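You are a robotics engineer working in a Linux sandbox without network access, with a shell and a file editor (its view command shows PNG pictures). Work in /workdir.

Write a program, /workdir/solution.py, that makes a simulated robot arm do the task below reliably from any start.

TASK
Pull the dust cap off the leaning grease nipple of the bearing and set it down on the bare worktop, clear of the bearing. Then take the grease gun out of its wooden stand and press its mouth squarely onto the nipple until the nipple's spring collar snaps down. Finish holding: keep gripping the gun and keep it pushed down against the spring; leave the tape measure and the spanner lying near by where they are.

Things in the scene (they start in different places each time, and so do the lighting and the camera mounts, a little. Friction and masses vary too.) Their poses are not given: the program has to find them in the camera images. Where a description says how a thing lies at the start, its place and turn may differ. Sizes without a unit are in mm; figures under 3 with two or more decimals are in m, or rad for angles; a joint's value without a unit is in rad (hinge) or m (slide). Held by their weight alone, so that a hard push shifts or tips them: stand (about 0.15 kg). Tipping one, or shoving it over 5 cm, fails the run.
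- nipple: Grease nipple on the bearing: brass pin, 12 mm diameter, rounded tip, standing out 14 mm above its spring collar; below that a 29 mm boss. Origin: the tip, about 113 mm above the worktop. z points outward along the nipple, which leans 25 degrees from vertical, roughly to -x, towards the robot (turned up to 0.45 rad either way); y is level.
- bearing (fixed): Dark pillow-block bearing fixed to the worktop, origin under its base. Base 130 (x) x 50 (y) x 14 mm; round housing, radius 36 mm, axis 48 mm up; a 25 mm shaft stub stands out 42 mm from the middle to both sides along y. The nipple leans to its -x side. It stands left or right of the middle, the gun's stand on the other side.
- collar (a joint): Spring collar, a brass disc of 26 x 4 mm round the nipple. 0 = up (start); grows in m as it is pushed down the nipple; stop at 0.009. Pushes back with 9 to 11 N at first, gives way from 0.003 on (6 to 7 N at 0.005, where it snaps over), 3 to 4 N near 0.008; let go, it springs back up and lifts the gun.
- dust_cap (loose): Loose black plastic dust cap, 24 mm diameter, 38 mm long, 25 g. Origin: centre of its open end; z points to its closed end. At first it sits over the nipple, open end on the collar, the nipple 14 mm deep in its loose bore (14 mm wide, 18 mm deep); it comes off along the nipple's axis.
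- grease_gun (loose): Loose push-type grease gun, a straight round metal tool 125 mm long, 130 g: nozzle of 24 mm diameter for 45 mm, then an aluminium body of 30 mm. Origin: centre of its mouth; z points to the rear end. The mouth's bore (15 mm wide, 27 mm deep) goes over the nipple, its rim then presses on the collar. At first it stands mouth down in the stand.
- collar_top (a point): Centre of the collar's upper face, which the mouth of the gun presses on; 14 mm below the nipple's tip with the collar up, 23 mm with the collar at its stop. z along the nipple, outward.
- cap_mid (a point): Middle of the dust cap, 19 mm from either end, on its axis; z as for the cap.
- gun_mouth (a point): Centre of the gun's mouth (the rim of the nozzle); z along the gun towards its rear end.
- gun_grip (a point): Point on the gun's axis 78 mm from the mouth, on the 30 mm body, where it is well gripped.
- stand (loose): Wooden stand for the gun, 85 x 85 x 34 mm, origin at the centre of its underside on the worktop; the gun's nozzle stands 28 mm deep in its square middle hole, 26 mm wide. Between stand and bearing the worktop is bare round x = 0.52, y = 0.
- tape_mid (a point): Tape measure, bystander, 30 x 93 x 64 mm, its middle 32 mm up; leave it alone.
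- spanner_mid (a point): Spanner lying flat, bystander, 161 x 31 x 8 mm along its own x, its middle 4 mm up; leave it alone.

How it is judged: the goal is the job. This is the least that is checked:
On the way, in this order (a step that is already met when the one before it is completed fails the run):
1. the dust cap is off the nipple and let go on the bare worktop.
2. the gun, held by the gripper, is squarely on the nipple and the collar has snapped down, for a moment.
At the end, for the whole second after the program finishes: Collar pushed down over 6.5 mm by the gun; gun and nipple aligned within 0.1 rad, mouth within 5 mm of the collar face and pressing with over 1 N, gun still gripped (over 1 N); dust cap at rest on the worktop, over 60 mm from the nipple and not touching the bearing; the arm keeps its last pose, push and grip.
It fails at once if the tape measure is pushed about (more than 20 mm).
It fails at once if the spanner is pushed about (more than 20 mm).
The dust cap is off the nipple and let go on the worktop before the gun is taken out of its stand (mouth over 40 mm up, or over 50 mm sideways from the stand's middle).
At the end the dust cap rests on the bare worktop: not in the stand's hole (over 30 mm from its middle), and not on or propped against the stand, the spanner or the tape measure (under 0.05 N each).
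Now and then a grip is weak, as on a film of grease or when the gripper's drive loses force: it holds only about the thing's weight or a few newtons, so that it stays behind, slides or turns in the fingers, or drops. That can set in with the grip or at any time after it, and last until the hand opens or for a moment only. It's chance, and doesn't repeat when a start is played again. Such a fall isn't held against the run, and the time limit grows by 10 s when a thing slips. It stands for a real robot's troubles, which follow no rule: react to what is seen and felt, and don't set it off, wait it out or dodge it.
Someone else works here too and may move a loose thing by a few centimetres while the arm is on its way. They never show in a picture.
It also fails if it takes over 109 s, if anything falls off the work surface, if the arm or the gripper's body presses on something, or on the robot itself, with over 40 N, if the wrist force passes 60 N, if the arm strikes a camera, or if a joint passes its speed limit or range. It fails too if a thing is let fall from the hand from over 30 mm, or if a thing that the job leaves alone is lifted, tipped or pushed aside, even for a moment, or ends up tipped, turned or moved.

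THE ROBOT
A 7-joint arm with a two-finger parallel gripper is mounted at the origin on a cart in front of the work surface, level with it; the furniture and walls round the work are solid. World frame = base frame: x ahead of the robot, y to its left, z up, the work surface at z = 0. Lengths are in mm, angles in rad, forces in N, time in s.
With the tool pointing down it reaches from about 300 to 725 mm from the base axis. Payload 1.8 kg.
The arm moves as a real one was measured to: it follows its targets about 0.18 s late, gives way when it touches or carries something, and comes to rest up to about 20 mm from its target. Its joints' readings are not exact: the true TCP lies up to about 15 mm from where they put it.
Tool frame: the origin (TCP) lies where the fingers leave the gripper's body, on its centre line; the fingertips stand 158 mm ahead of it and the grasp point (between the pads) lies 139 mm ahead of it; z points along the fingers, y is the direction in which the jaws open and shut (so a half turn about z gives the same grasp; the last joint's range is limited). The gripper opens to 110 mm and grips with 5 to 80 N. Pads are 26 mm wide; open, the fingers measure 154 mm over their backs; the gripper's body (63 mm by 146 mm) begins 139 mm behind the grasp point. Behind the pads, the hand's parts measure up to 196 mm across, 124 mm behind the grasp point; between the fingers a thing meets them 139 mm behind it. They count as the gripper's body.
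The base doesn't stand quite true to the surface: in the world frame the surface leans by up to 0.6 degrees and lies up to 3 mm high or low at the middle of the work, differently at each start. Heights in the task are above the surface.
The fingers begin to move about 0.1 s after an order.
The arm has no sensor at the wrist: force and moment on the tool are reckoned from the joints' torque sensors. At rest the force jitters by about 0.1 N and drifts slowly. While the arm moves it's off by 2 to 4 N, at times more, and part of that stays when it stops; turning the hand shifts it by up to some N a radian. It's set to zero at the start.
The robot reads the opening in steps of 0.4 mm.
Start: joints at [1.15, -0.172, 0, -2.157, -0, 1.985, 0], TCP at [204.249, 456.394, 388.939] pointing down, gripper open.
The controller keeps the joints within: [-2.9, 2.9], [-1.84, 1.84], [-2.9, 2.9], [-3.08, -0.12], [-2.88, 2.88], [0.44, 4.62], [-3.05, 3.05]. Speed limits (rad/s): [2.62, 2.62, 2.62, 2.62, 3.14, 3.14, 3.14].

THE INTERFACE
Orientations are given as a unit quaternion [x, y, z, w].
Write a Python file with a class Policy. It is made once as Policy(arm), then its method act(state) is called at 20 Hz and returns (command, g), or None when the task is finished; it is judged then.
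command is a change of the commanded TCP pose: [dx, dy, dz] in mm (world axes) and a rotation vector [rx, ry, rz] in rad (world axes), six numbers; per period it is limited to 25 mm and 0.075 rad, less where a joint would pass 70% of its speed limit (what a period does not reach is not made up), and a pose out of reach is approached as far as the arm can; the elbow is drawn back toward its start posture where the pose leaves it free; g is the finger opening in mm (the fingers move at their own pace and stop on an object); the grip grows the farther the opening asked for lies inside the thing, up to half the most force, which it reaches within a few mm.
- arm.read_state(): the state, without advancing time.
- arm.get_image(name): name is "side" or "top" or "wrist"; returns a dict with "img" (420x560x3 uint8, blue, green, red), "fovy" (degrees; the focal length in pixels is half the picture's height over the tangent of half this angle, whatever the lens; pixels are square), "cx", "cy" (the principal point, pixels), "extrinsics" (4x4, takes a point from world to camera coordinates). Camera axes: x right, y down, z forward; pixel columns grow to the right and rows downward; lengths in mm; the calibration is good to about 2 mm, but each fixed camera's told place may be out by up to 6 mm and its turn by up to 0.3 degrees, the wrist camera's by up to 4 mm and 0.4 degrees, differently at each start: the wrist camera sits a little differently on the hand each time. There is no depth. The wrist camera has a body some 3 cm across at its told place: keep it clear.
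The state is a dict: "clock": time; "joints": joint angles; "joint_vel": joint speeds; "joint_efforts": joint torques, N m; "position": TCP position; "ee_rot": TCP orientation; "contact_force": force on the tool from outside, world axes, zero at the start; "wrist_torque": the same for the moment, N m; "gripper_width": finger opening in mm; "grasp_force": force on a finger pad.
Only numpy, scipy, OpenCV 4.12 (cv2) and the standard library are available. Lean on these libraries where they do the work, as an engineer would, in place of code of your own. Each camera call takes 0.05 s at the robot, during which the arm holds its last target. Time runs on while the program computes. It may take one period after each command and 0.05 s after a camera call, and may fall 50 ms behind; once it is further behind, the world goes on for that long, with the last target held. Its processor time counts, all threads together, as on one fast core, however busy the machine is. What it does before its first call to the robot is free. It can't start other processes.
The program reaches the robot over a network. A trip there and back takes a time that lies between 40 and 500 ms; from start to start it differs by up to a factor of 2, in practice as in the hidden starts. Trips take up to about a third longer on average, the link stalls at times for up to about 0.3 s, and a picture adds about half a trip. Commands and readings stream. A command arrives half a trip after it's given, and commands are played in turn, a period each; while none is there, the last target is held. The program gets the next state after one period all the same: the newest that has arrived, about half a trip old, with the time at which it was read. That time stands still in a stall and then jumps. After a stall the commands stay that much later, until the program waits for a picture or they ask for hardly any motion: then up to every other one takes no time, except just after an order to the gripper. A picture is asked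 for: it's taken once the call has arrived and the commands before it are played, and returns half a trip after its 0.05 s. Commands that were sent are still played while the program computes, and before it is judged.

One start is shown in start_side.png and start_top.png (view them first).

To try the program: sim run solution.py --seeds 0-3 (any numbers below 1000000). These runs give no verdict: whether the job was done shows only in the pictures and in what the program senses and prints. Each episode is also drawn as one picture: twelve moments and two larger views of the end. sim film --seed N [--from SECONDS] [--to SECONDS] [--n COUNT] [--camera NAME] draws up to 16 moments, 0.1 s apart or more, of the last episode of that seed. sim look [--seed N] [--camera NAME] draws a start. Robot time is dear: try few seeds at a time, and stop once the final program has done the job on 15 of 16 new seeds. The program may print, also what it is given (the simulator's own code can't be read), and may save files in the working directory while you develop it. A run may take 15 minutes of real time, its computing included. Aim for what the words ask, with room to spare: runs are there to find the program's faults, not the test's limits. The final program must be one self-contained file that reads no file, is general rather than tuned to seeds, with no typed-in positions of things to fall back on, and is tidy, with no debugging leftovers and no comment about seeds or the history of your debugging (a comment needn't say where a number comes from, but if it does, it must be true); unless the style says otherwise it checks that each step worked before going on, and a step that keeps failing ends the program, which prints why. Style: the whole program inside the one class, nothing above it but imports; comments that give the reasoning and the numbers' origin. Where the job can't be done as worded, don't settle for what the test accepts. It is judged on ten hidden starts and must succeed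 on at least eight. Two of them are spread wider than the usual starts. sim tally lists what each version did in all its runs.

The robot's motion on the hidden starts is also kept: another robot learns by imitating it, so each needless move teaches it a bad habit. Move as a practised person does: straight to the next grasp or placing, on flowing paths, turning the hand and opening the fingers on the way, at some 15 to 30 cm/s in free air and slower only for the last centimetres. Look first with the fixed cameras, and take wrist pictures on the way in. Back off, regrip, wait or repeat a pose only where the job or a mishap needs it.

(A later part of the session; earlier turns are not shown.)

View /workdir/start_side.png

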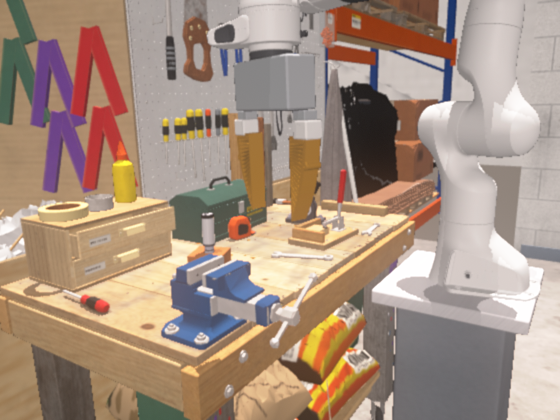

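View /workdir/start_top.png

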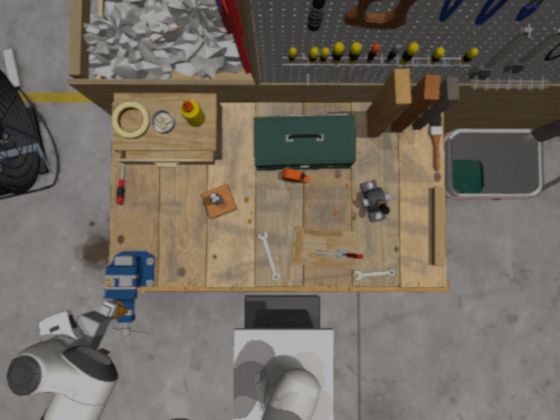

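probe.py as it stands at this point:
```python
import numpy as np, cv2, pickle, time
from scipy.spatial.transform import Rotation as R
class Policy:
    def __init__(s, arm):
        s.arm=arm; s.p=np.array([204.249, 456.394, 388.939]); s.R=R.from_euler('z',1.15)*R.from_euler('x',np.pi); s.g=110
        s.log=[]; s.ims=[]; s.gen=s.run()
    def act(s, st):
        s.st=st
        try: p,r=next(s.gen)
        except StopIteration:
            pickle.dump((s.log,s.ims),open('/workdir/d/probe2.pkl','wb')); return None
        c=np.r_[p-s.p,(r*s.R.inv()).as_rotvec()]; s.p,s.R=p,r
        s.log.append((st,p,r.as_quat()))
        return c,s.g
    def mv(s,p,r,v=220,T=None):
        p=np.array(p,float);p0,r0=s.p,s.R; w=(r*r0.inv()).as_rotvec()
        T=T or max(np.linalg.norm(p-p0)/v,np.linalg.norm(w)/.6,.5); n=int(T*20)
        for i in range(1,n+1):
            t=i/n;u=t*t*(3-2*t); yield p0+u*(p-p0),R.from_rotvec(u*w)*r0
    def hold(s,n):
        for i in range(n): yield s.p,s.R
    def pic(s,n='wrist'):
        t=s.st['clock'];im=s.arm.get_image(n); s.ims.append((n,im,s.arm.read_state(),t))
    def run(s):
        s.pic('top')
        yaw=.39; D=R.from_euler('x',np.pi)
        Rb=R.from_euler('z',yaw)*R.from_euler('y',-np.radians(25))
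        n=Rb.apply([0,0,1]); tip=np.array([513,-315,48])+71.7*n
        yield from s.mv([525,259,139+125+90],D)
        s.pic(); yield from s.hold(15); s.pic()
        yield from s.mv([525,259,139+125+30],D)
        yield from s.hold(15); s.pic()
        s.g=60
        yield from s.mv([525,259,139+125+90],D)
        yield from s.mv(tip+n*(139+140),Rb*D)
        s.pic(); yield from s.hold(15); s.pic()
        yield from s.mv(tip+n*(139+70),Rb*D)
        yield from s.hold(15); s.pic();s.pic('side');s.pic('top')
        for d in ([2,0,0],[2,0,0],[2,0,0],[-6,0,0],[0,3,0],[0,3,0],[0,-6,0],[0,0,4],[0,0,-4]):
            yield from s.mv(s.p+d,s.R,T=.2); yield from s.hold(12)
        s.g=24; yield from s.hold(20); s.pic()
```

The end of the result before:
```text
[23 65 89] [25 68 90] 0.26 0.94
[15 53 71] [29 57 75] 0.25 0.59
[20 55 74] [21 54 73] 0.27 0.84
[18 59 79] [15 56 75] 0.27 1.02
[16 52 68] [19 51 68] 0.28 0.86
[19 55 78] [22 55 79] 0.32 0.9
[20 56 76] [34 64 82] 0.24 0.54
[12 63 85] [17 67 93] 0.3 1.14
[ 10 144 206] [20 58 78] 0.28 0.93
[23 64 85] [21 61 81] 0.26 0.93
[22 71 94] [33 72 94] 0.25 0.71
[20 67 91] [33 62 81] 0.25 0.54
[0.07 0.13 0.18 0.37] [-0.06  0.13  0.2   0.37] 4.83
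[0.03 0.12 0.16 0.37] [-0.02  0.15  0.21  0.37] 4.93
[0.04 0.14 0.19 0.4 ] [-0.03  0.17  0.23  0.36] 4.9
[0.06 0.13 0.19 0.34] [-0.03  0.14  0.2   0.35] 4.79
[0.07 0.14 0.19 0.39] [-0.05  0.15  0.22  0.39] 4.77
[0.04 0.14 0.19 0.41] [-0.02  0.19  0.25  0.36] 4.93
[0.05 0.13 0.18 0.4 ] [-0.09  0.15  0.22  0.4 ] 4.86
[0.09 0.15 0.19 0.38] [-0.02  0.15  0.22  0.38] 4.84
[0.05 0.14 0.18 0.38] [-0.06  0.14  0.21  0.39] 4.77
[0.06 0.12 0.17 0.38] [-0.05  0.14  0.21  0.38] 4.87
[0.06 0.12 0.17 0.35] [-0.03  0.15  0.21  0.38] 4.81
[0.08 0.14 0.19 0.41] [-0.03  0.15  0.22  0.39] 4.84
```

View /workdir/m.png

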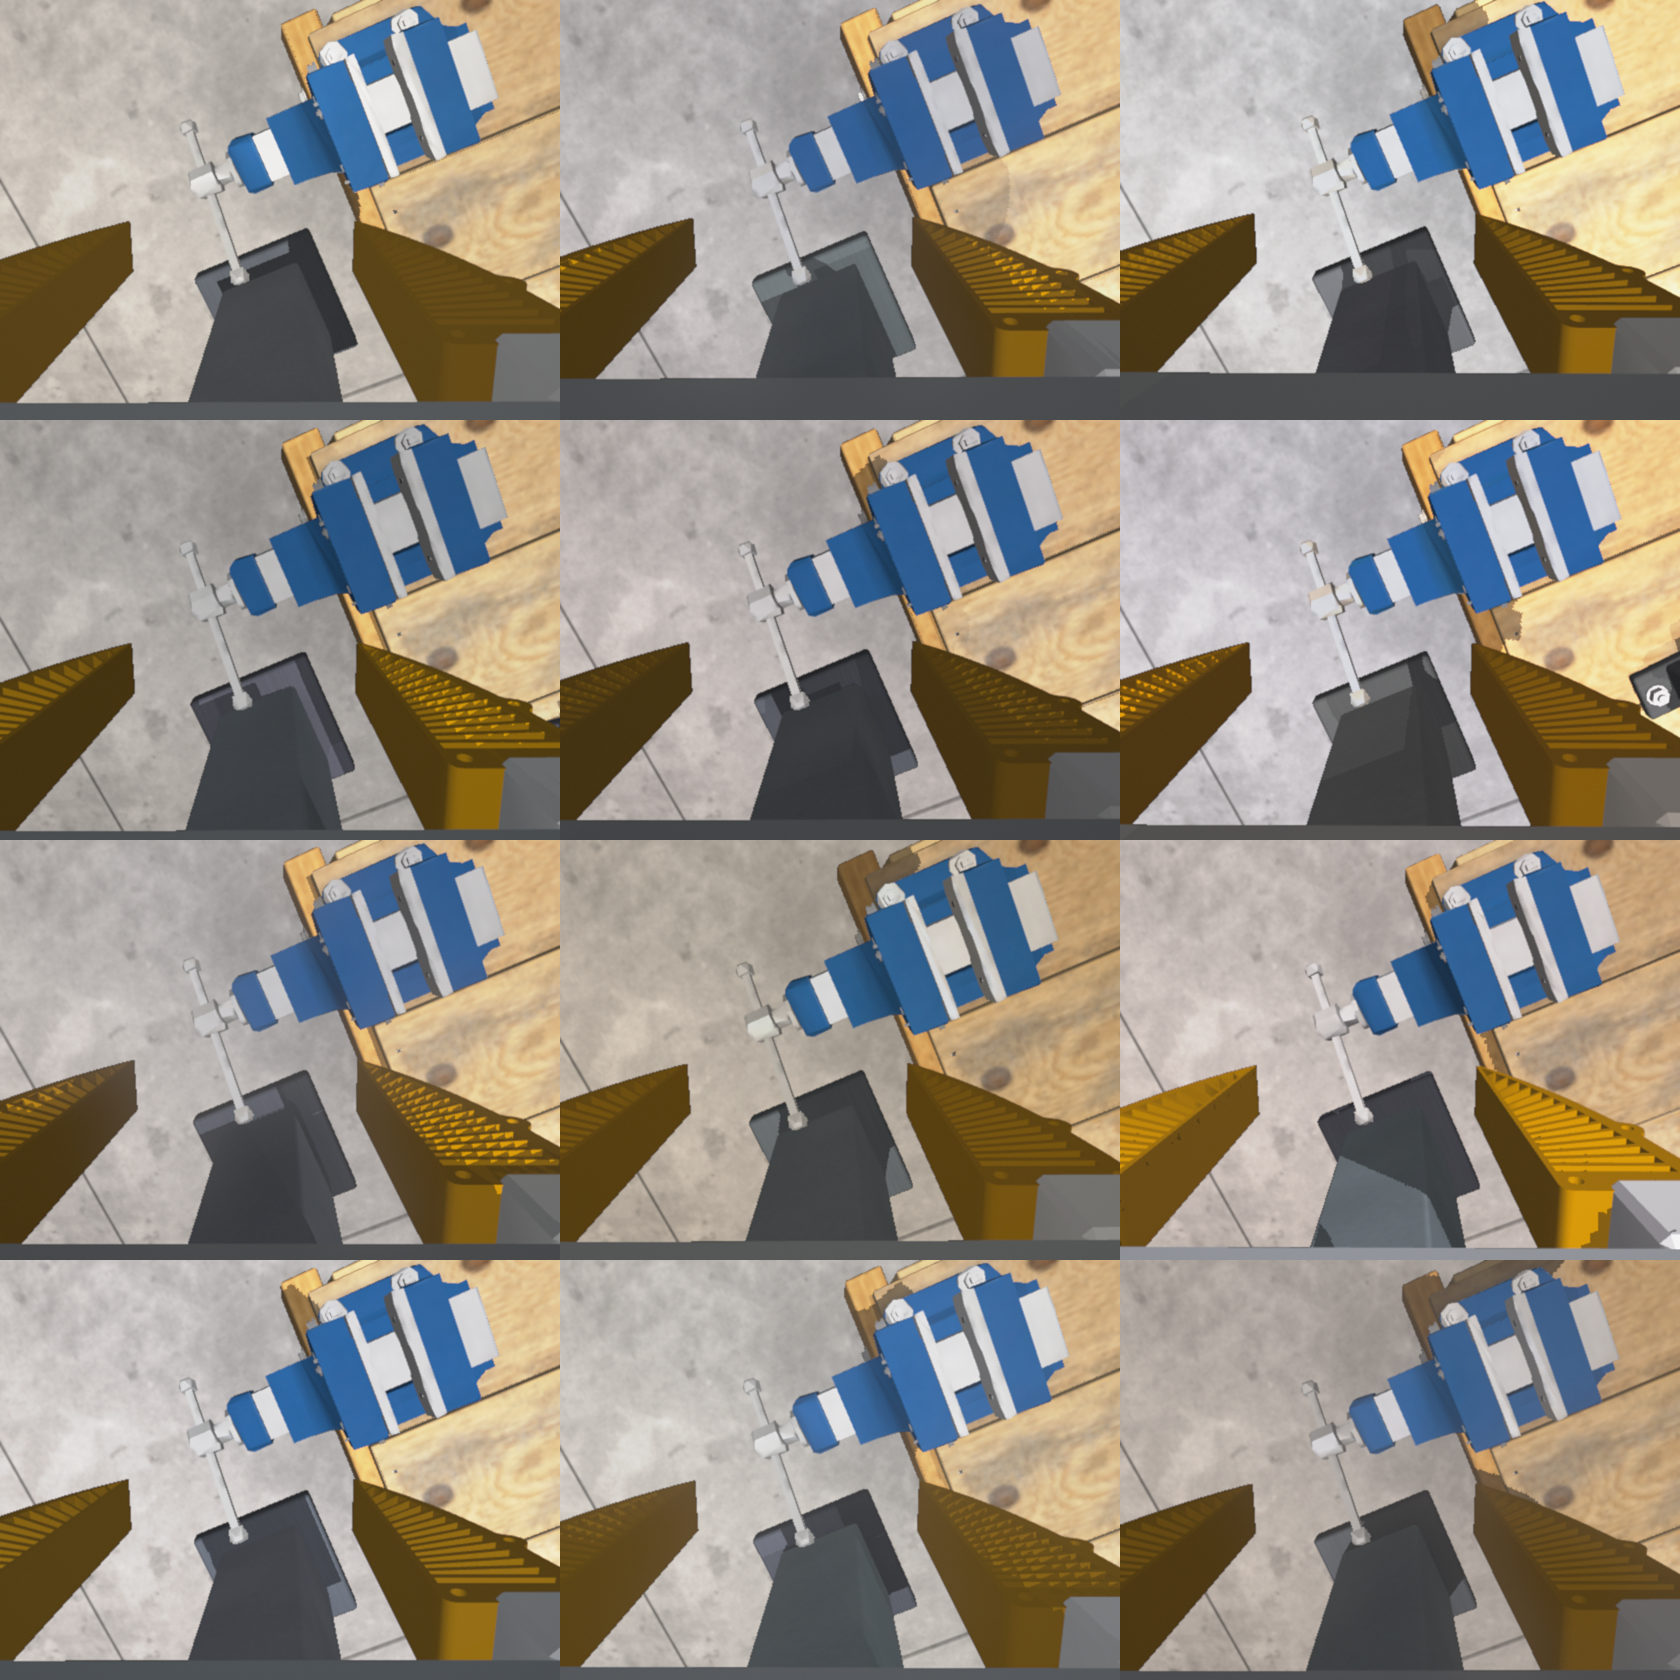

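```bash
cd /workdir; cat > vis.py <<'E'
import cv2
import numpy as np
from scipy.optimize import least_squares
from scipy.spatial.transform import Rotation


class Policy:
    LEAN = np.radians(25)
    TIP = (113 - 48) / np.cos(LEAN)

    @staticmethod
    def pose(place=(0, 0, 0), turn=(0, 0, 0)):
        T = np.eye(4)
        T[:3, :3] = Rotation.from_rotvec(turn).as_matrix()
        T[:3, 3] = place
        return T

    @staticmethod
    def apply(T, points):
        return np.asarray(points, float) @ T[:3, :3].T + T[:3, 3]

    @staticmethod
    def box(xs, ys, zs):
        return np.array([(x, y, z) for x in xs for y in ys for z in zs], float)

    @staticmethod
    def rings(*stations):
        turn = np.linspace(0, 2 * np.pi, 32, endpoint=False)
        return np.vstack([np.c_[r * np.cos(turn), r * np.sin(turn), np.full(32, z)] for r, z in stations])

    def build_models(self):
        self.nipple_in_bearing = self.pose((0, 0, 48), (0, -self.LEAN, 0)) @ self.pose((0, 0, self.TIP))
        base = np.linalg.inv(self.nipple_in_bearing)
        shaft = base @ self.pose((0, 0, 48), (np.pi / 2, 0, 0))
        self.block = [("grey", self.apply(base, self.box((-65, 65), (-25, 25), (0, 13)))),
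                      ("grey", self.apply(shaft, self.rings((12.5, -42), (12.5, 42)))),
                      ("grey", self.apply(shaft, self.rings((34, -22), (36, -20), (36, 20), (34, 22))))]
        self.collar = [("yellow", self.rings((13, -18), (13, -14)))]
        self.cap = [("dark", self.rings((12, 0), (12, 38)))]
        self.capped = self.block + self.collar + [("dark", self.rings((12, -14), (12, 24)))]
        self.gun = [("grey", self.rings((12, 0), (12, 45))), ("grey", self.rings((15, 45), (15, 125)))]
        self.stand = [("orange", self.box((-42.5, 42.5), (-42.5, 42.5), (-6, 28)))]

    def fingers(self, width):
        profile = ((158, 0), (158, 1), (128, 13), (92, 26), (55, 38), (55, 0))
        return [("yellow", np.array([(x, side * (width / 2 + back), z) for x in (-12.5, 12.5) for z, back in profile]))
                for side in (-1, 1)]

    def develop(self, raw):
        focal = raw["img"].shape[0] / 2 / np.tan(np.radians(raw["fovy"]) / 2)
        colour = raw["img"].astype(np.float32)
        blue, green, red = cv2.split(cv2.log(cv2.GaussianBlur(colour, (0, 0), 0.7) + 6))
        return {"K": np.array([[focal, 0, raw["cx"]], [0, focal, raw["cy"]], [0, 0, 1]]),
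                "E": np.array(raw["extrinsics"]), "colour": colour,
                "grey": np.clip((0.3 - (red - blue)) / 0.3, 0, 1),
                "orange": np.clip((red - green - 0.18) / 0.17, 0, 1) * (red - green < 0.55),
                "yellow": np.clip((green - blue - 0.1) / 0.6, 0, 1),
                "dark": np.clip((4.6 - green) / 1.2, 0, 1),
                "free": np.ones(colour.shape[:2], np.uint8)}

    def project(self, shot, T, points):
        ray = self.apply(shot["E"] @ T, points) @ shot["K"].T
        return ray[:, :2] / np.maximum(ray[:, 2:], 1)

    def paint(self, shot, T, parts, canvas, value=1):
        for _, points in parts:
            hull = cv2.convexHull(np.round(self.project(shot, T, points) * 8).astype(np.int32))
            cv2.fillConvexPoly(canvas, hull, value, shift=3)
        return canvas

    def outline(self, shot, T, parts, spacing=3.0):
        blank = np.zeros_like(shot["free"])
        covers = [cv2.dilate(self.paint(shot, T, [part], blank.copy()), np.ones((3, 3))) for part in parts]
        found = []
        for i, (kind, points) in enumerate(parts):
            pixels = self.project(shot, T, points)
            ring = cv2.convexHull(pixels.astype(np.float32), returnPoints=False).ravel()
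            ring = np.r_[ring, ring[0]]
            step = np.diff(pixels[ring], axis=0)
            length = np.linalg.norm(step, axis=1) + 1e-9
            run = np.r_[0, np.cumsum(length)]
            at = np.arange(spacing / 2, run[-1], spacing)
            side = np.searchsorted(run, at) - 1
            spots = np.column_stack([np.interp(at, run, column) for column in points[ring].T])
            normals = (step / length[:, None])[side][:, ::-1] * (1, -1)
            u, v = np.round(self.project(shot, T, spots)).astype(int).T
            keep = (u > 2) & (v > 2) & (u < blank.shape[1] - 3) & (v < blank.shape[0] - 3)
            u, v = u * keep, v * keep
            keep &= shot["free"][v, u] > 0
            for j, cover in enumerate(covers):
                if j > i or (j < i and parts[j][0] == kind):
                    keep &= cover[v, u] == 0
            if keep.any():
                found.append((kind, spots[keep], normals[keep]))
        return found

    def edges(self, shot, kind, pixels, normals, reach):
        offsets = np.arange(-reach - 1, reach + 1.1, 0.5)
        grid = (pixels[:, None] + normals[:, None] * offsets[:, None]).astype(np.float32)
        cue, colour = (cv2.remap(shot[name], grid, None, cv2.INTER_LINEAR, borderMode=cv2.BORDER_REPLICATE)
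                       for name in (kind, "colour"))
        offsets = offsets[2:-2]
        fall = cue[:, :-4] - cue[:, 4:]
        best = np.argmax(fall * (1 - 0.5 * (offsets / reach) ** 2), axis=1)
        weight = np.sum((colour[:, 1:-3] - colour[:, 3:-1]) ** 2, axis=2) * (abs(offsets - offsets[best, None]) < 1.8) + 1e-9
        shift = weight @ offsets / weight.sum(axis=1)
        return pixels + normals * shift[:, None], fall[np.arange(len(best)), best] > 0.12

    def fit(self, shot, T, parts, spread, reaches=(10, 5, 3, 3)):
        spread = np.asarray(spread, float)
        x = np.zeros(6)
        place = lambda x: T @ self.pose(x[:3] * spread[:3], x[3:] * spread[3:])
        for reach in reaches:
            rows = []
            for kind, spots, normals in self.outline(shot, place(x), parts):
                rows.append((spots, normals, *self.edges(shot, kind, self.project(shot, place(x), spots), normals, reach)))
            if not rows:
                return T, 0.0
            spots, normals, marks, seen = (np.concatenate(column) for column in zip(*rows))
            miss = lambda x: np.sum((self.project(shot, place(x), spots) - marks) * normals, axis=1)
            soft = reach / 4
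            def residual(x):
                m = miss(x)[seen]
                return np.r_[0.5 * m / np.sqrt(1 + abs(m) / soft + 0.25 * (m / soft) ** 2), x]
            x = least_squares(residual, x, method="lm", max_nfev=40, ftol=1e-3).x
        self.dbg = (self.project(shot, place(x), spots), marks, seen)
        return place(x), np.sum(seen & (abs(miss(x)) < 1.5)) / max(len(seen), 40)

    def search(self, shot, T, parts, turns, radius):
        kind = parts[0][0]
        shrink = lambda image: cv2.resize(image, None, fx=0.5, fy=0.5, interpolation=cv2.INTER_AREA)
        cue = cv2.copyMakeBorder(shrink((shot[kind] - 0.5) * shot["free"]), 100, 100, 100, 100, cv2.BORDER_CONSTANT)
        camera = np.linalg.inv(shot["E"])
        centre = self.project(shot, T, [(0, 0, 0)])[0]
        scale = shot["K"][0, 0] / self.apply(shot["E"], T[:3, 3])[2] / 2
        span, band = int(radius * scale), max(2, int(8 * scale))
        best = (-1, T)
        for turn in turns:
            trial = T.copy()
            trial[:3, :3] = self.pose(turn=(0, 0, turn))[:3, :3] @ T[:3, :3]
            body = np.zeros(shot["free"].shape, np.uint8)
            for part in parts:
                self.paint(shot, trial, [part], body, int(part[0] == kind or kind == "grey"))
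            body = cv2.copyMakeBorder(shrink(body), 100, 100, 100, 100, cv2.BORDER_CONSTANT)
            if not body.any():
                continue
            halo = cv2.dilate(body, np.ones((2 * band + 1,) * 2)) - body
            u, v, w, h = cv2.boundingRect(halo)
            template = (body / body.sum() - halo / halo.sum())[v:v + h, u:u + w].astype(np.float32)
            u0, v0 = max(u - span, 0), max(v - span, 0)
            scores = cv2.matchTemplate(cue[v0:v + h + span, u0:u + w + span], template, cv2.TM_CCORR)
            _, score, _, (du, dv) = cv2.minMaxLoc(scores)
            if score > best[0]:
                ray = camera[:3, :3] @ np.linalg.solve(shot["K"], np.r_[centre + 2 * np.array((u0 + du - u, v0 + dv - v)), 1])
                trial[:3, 3] = camera[:3, 3] + ray * (T[2, 3] - camera[2, 3]) / ray[2]
                best = (score, trial)
        return best[1], best[0]
E
cat > t.py <<'E'
import cv2,numpy as np,pickle,time
from vis import Policy
from scipy.spatial.transform import Rotation as R
np.set_printoptions(precision=2,suppress=True,linewidth=200)
P=Policy();P.build_models()
def draw(shot,crop=None,z=3):
    im=cv2.resize(shot['colour'].astype(np.uint8),None,fx=z,fy=z,interpolation=cv2.INTER_CUBIC)
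    p,m,s=P.dbg
    for a,b,c in zip(p,m,s):
        cv2.circle(im,tuple(np.round((a+.5)*z-.5).astype(int)),1,(0,255,0),-1)
        if c: cv2.circle(im,tuple(np.round((b+.5)*z-.5).astype(int)),1,(0,0,255),-1)
    if crop is None: c=((p.min(0)+p.max(0))/2).astype(int);crop=(np.clip(c[0]-100,0,360),np.clip(c[1]-120,0,180),200,240)
    return im[crop[1]*z:(crop[1]+crop[3])*z,crop[0]*z:(crop[0]+crop[2])*z]
if __name__=='__main__':
  log,ims=pickle.load(open('d/probe2.pkl','rb'))
  out=[]
  for k in (1,2,3,4,5,6):
    t=time.process_time();sh=P.develop(ims[k][1]);t1=time.process_time()
    mount=np.linalg.inv(pickle.load(open('d/p_1799217226221.pkl','rb'))['wrist']['extrinsics'])
    if k<4: T=P.pose((580,195,0),(0,0,0))@P.nipple_in_bearing;parts=P.capped;tu=[-.1,0,.1]
    else: T=P.pose((540,-390,6));parts=P.stand+P.gun;tu=[-.1,0,.1]
    t1=time.process_time();T,s=P.search(sh,T,parts,tu,50);t2=time.process_time()
    T2,q=P.fit(sh,T,parts,(10,10,10,.02,.02,.1));t3=time.process_time()
    print(T[:3,3],round(s,2),T2[:3,3],R.from_matrix(T2[:3,:3]).as_euler('ZYX',degrees=True),round(q,2),round(t2-t1,3),round(t3-t2,3))
    out.append(draw(sh))
  cv2.imwrite('m.png',np.vstack([np.hstack(out[:3]),np.hstack(out[3:])]))
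E
python3 t.py
```

View /workdir/m.png

```text
[554.34 182.26 113.  ] 0.77 [552.56 178.64 119.79] [  9.47 -26.66  -0.11] 0.98 0.026 0.026
[553.88 182.12 113.  ] 0.76 [552.45 178.54 119.68] [  9.44 -26.71  -0.1 ] 0.98 0.025 0.024
[554.14 182.7  113.  ] 0.72 [551.71 179.27 119.83] [  9.56 -26.74  -0.03] 0.95 0.029 0.025
[ 531.11 -411.8     6.  ] 0.69 [ 529.48 -409.97    5.65] [ 1.23 -0.4  -0.53] 0.72 0.019 0.021
[ 531.25 -411.89    6.  ] 0.71 [ 529.07 -410.3     5.65] [ 1.31 -0.08 -0.58] 0.75 0.019 0.023
[ 532.5  -411.71    6.  ] 0.62 [ 530.13 -409.26    7.14] [ 1.5  -0.31 -0.56] 0.69 0.021 0.024
```

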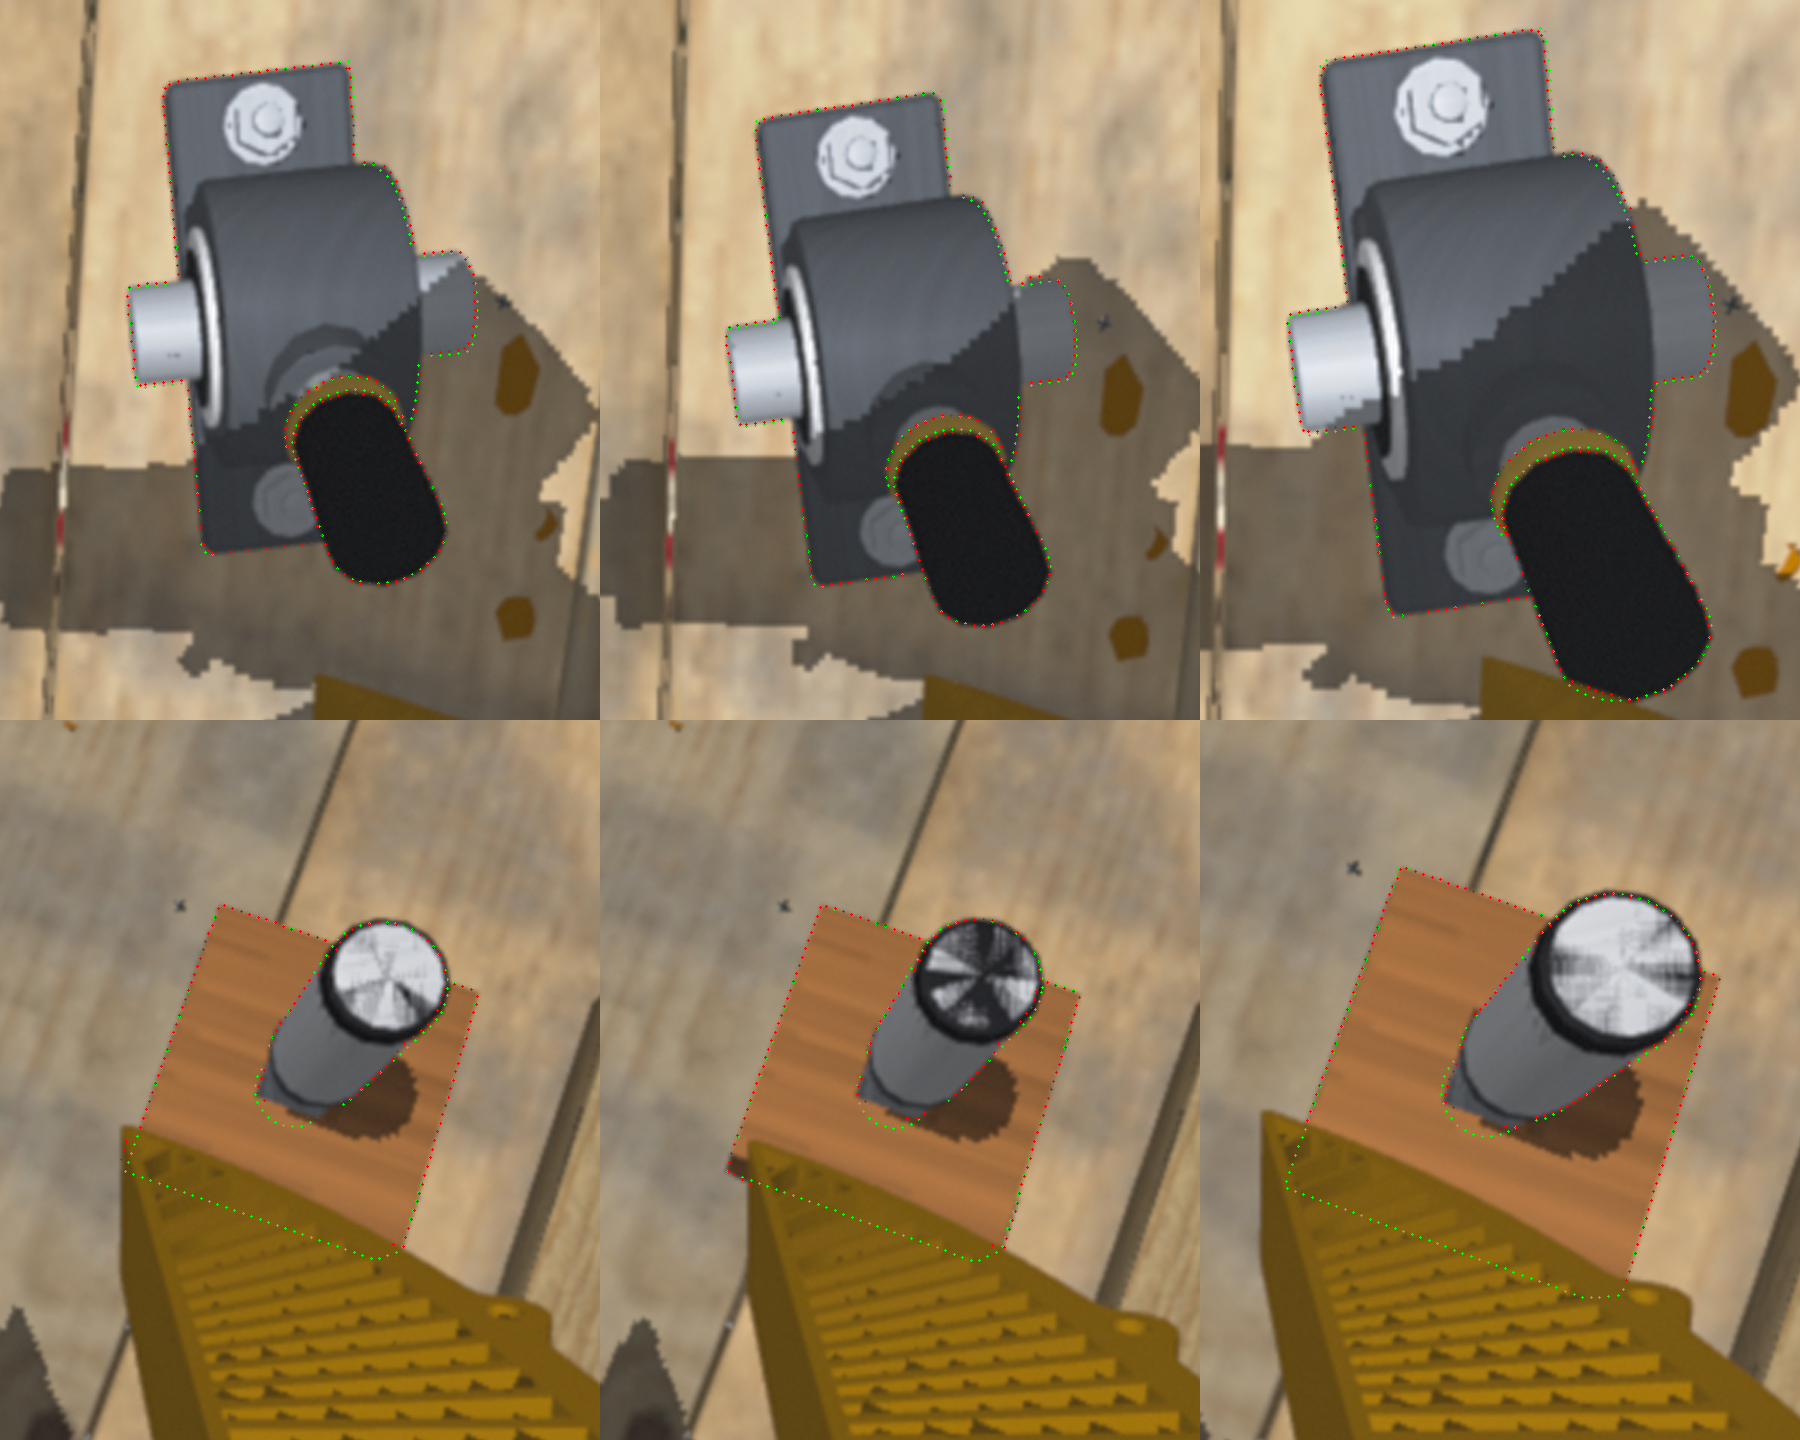

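```bash
cd /workdir; cat > t2.py <<'E'
from t import *
o=pickle.load(open('d/p_1799217226221.pkl','rb'));st=o['st']
H=np.eye(4);H[:3,:3]=R.from_quat(st['ee_rot']).as_matrix();H[:3,3]=st['position']
M=o['wrist']['extrinsics']@H
out=[];X=[]
for i in range(16,28):
    sh=P.develop(dict(o['wrist'],img=cv2.imread(f'pics/look_{i}.png'),extrinsics=M));sh['free'][335:]=0
    T,q=P.fit(sh,np.eye(4),P.fingers(110.2),(3,3,3,.005,.005,.005),(14,8,4,3))
    print(P.apply(T,[0,0,139])-[0,0,139],R.from_matrix(T[:3,:3]).as_rotvec()*1000,round(q,2));X.append(P.apply(T,[0,0,139])-[0,0,139])
    if i<20:out.append(draw(sh,(0,200,560,140)))
print(np.mean(X,0),np.std(X,0))
cv2.imwrite('m.png',np.vstack(out))
out=[]
for i in range(4,16):
    sh=P.develop(dict(o['top'],img=cv2.imread(f'pics/look_{i}.png')))
    sh['free'][:]=0;P.paint(sh,np.eye(4),[(0,P.box((370,680),(-480,500),(0,)))],sh['free'])
    t=time.process_time()
    B,s=P.search(sh,P.pose((520,0,0))@P.nipple_in_bearing,P.block[:1],[0],480)
    B,s2=P.search(sh,B,P.capped,np.arange(-.6,.61,.1),30)
    B,q=P.fit(sh,B,P.capped,(10,10,1,.04,.01,.1),(3,2,2));a=draw(sh)
    S,s3=P.search(sh,P.pose((520,0,6)),P.stand+P.gun,[0],480)
    S,s4=P.search(sh,S,P.stand+P.gun,np.arange(-.75,.76,.15),30)
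    S,q2=P.fit(sh,S,P.stand+P.gun,(10,10,1,.01,.01,.1),(3,2,2));b=draw(sh)
    print(B[:3,3],R.from_matrix(B[:3,:3]).as_euler('ZYX',degrees=True),S[:3,3],np.array([s,s2,q,s3,s4,q2]),time.process_time()-t)
    out+= [a[240:480,180:420],b[240:480,180:420]]
cv2.imwrite('m2.png',np.vstack([np.hstack(out[i:i+6]) for i in range(0,24,6)]))
E
python3 t2.py
```

View /workdir/m.png

View /workdir/m2.png

```text
[ 0.96  0.25 -1.89] [ 1.96 -4.55 -4.09] 0.52
[1.81 0.42 2.09] [ 2.44 -3.82 -5.63] 0.49
[3.74 1.3  1.01] [-0.45 -2.58 -1.06] 0.54
[ 0.44  1.44 -2.8 ] [ 1.72 -4.88 -4.7 ] 0.55
[ 0.35 -0.36 -0.66] [ 2.7  -4.58 -5.1 ] 0.52
[-0.25 -0.73 -0.74] [ 0.96 -3.75 -1.07] 0.51
[ 1.02  2.06 -1.13] [ 0.3  -3.41 -2.95] 0.56
[-1.2  -2.34  1.7 ] [ 2.91 -5.18 -5.15] 0.54
[-2.04  1.98  1.22] [-0.7  -4.59 -0.98] 0.53
[ 1.84 -0.18 -2.39] [ 1.63 -3.97 -3.24] 0.55
[ 0.85  2.59 -1.74] [-0.37 -3.92 -1.31] 0.57
[-0.69  0.98 -0.52] [ 0.99 -4.36 -3.92] 0.53
[ 0.57  0.62 -0.49] [1.47 1.34 1.57]
[518.26 302.47 113.05] [ 10.08 -24.99   0.73] [ 545.14 -246.2     5.99] [0.57 0.69 0.96 0.66 0.7  1.  ] 0.11922830699999976
[ 437.16 -314.19  112.92] [  1.48 -24.98  -0.75] [485.79 170.68   6.  ] [0.59 0.68 0.96 0.59 0.66 0.98] 0.25585075600000007
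[ 391.2  -399.43  113.92] [ -6.95 -25.01   0.07] [479.07 162.38   5.99] [0.47 0.52 0.8  0.54 0.73 0.98] 0.23475420300000005
[408.48 203.91 111.1 ] [ -9.81 -24.96  -0.61] [ 448.04 -311.68    5.99] [0.39 0.47 1.   0.51 0.57 0.91] 0.13545244400000023
[ 495.96 -286.94  112.25] [ 13.97 -24.96  -0.82] [526.61 199.5    6.  ] [0.51 0.63 0.98 0.72 0.73 1.  ] 0.19502705099999984
[394.49 266.54 112.04] [  2.08 -24.99   0.02] [ 417.74 -310.12    5.99] [0.49 0.52 0.9  0.44 0.67 0.91] 0.311255987
[ 481.9  -300.23  111.98] [ -6.61 -25.    -0.53] [526.75 264.04   6.  ] [0.57 0.68 0.94 0.56 0.7  1.  ] 0.215798194
[ 520.03 -227.49  112.99] [-16.38 -24.99  -0.39] [569.69 243.1    5.99] [0.43 0.65 1.   0.62 0.7  1.  ] 0.4550946449999995
[ 443.12 -406.58  113.82] [ -1.93 -24.97   0.45] [528.73 201.62   6.  ] [0.63 0.71 0.94 0.7  0.74 1.  ] 0.21368937699999968
[ 516.79 -365.87  112.36] [  9.17 -24.93  -1.25] [584.75 160.07   5.99] [0.5  0.64 0.85 0.59 0.68 1.  ] 0.2916951299999999
[ 471.64 -384.78  113.67] [-13.56 -24.96  -1.28] [556.58 136.81   5.99] [0.47 0.61 0.96 0.5  0.69 1.  ] 0.19631284500000046
[ 461.72 -300.85  112.89] [ 14.83 -24.94  -1.13] [501.22 227.29   6.01] [0.49 0.66 0.85 0.68 0.74 1.  ] 0.2904498740000001
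```

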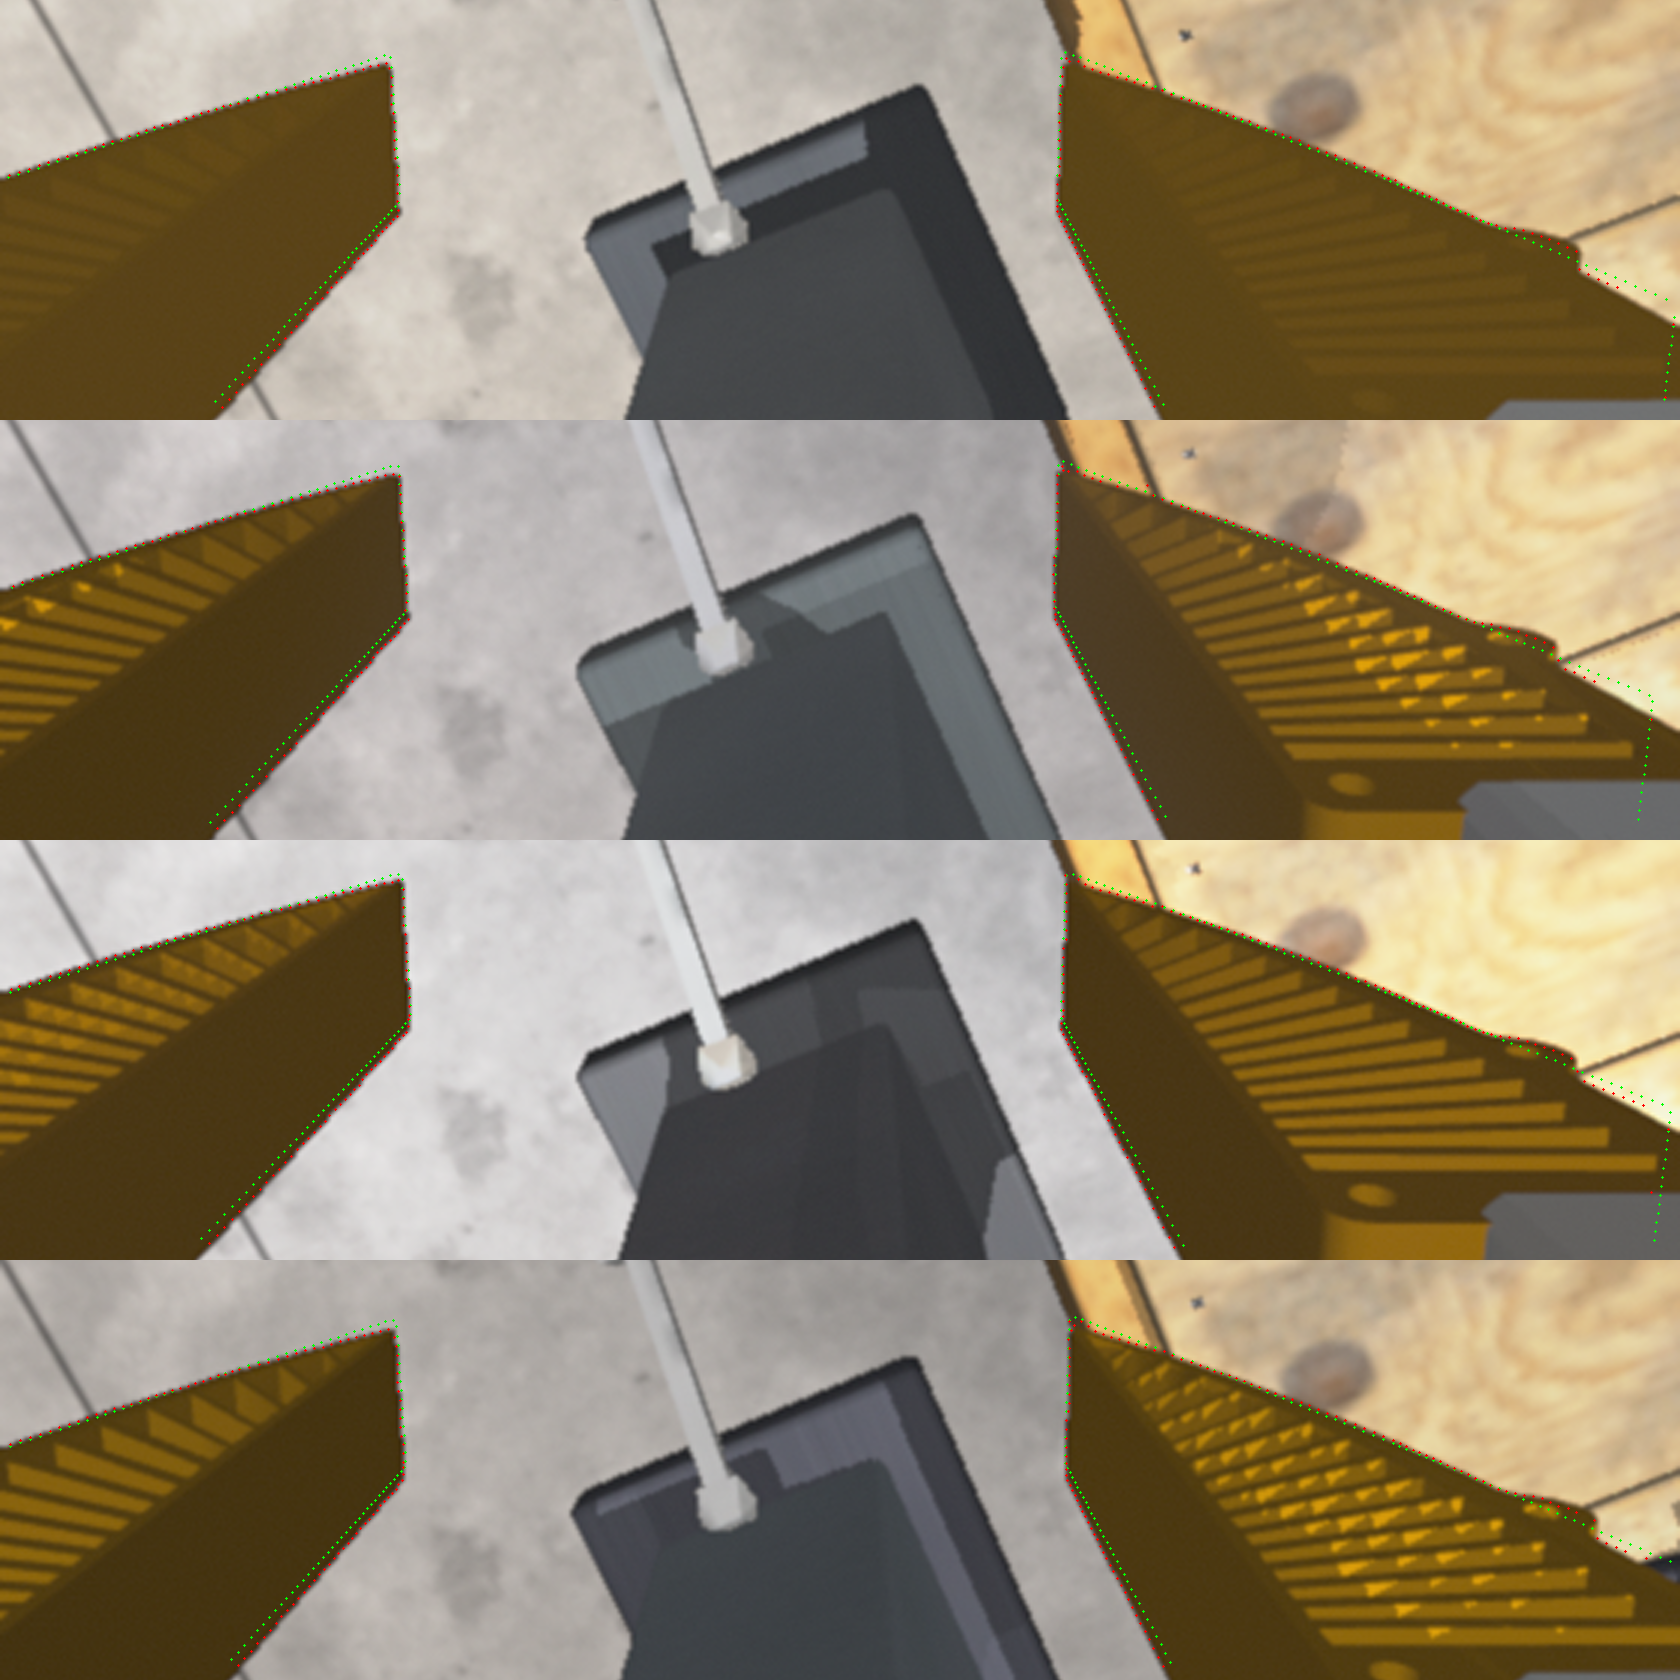

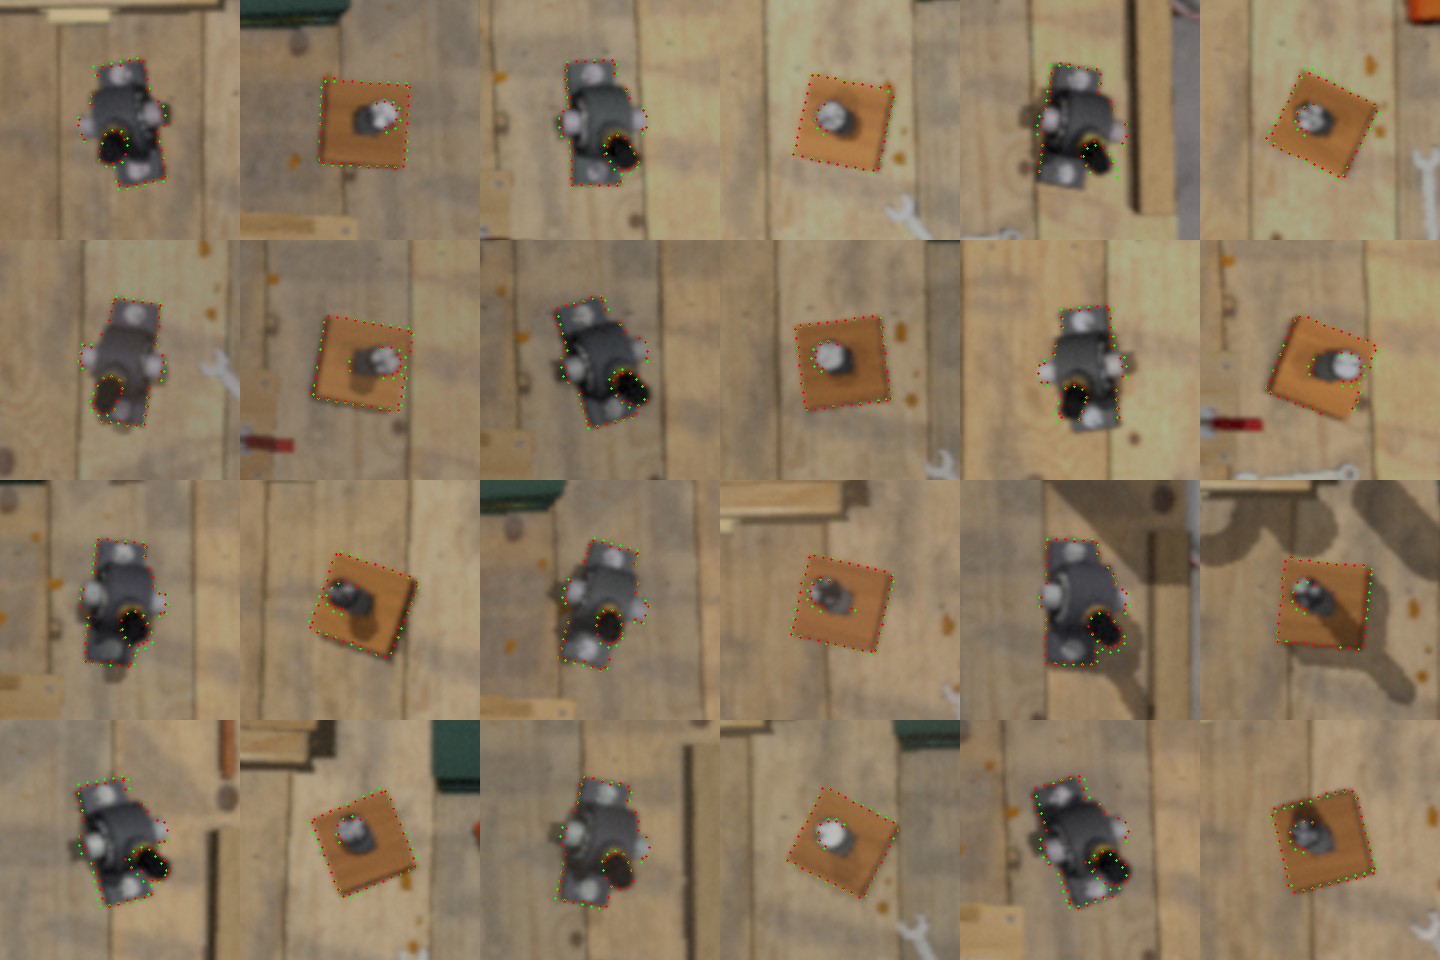

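```bash
cd /workdir; cat > t3.py <<'E'
from t import *
from scipy.optimize import least_squares
o=pickle.load(open('d/p_1799217226221.pkl','rb'));st=o['st']
H=np.eye(4);H[:3,:3]=R.from_quat(st['ee_rot']).as_matrix();H[:3,3]=st['position']
M=o['wrist']['extrinsics']@H
D=[]
for i in range(16,28):
    sh=P.develop(dict(o['wrist'],img=cv2.imread(f'pics/look_{i}.png'),extrinsics=M));sh['free'][335:]=0;sh['free'][:,490:]=0
    T,q=P.fit(sh,np.eye(4),P.fingers(110.2),(3,3,3,.005,.005,.005),(14,8,5,5));D.append((sh,P.dbg[1][P.dbg[2]]))
def fing(g):
    prof=((158,0,g[0]),(158,g[2],g[0]),(125,g[3],g[0]+(g[1]-g[0])*.33),(92,g[4],g[0]+(g[1]-g[0])*.66),(58,g[5],g[1]),(58,0,g[1]))
    return [np.array([(x*h,s*(55.1+b),z) for x in(-1,1) for z,b,h in prof]) for s in(-1,1)]
def res(x):
    r=[]
    for k,(sh,m) in enumerate(D):
        p=x[6+6*k:12+6*k];T=P.pose(p[:3]*2,p[3:]*.004)
        d=[]
        for f in fing(x[:6]):
            px=P.project(sh,T,f);h=px[cv2.convexHull(px.astype(np.float32),returnPoints=False).ravel()]
            e=np.roll(h,-1,0)-h;n=e[:,::-1]*(1,-1)/np.linalg.norm(e,axis=1)[:,None]
            d.append((m@n.T-(h*n).sum(1)).max(1))
        r+=[np.minimum(*d)*.5,p]
    return np.concatenate(r)
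s=least_squares(res,np.r_[12,14,1,14,26,36,np.zeros(72)],loss='soft_l1',max_nfev=30)
print(s.x[:6],np.median(abs(s.fun)));print(s.x[6:].reshape(12,6))
im=np.hstack([cv2.resize(o['side']['img'][120:280,120:400],None,fx=3,fy=3),cv2.resize(o['top']['img'][120:280,140:420],None,fx=3,fy=3)])
cv2.imwrite('m.png',im)
E
python3 t3.py
```

View /workdir/m.png

```text
[13.01 13.21  0.22 17.57 29.5  37.6 ] 0.08625593578700474
[[-0.17  0.24 -1.28  0.39 -0.37 -0.68]
 [ 0.23  0.21  0.78  0.14 -0.22 -1.39]
 [ 1.21  0.58  0.05 -0.3   0.09  0.27]
 [-0.41  0.75 -1.87  0.16 -0.32 -1.05]
 [-0.34 -0.33 -0.97 -0.07 -0.58 -1.34]
 [-0.72 -0.56 -0.88 -0.51 -0.16  0.42]
 [-0.29  0.89 -0.92 -0.38  0.37 -0.5 ]
 [-1.24 -1.02  0.56  0.55 -0.4  -1.02]
 [-1.72  0.66  0.4  -1.   -0.29 -0.15]
 [ 0.31 -0.02 -1.84  0.25 -0.13 -0.29]
 [-0.35  1.09 -1.21 -0.67  0.34 -0.15]
 [-1.1   0.55 -0.69  0.13  0.11 -0.69]]
```

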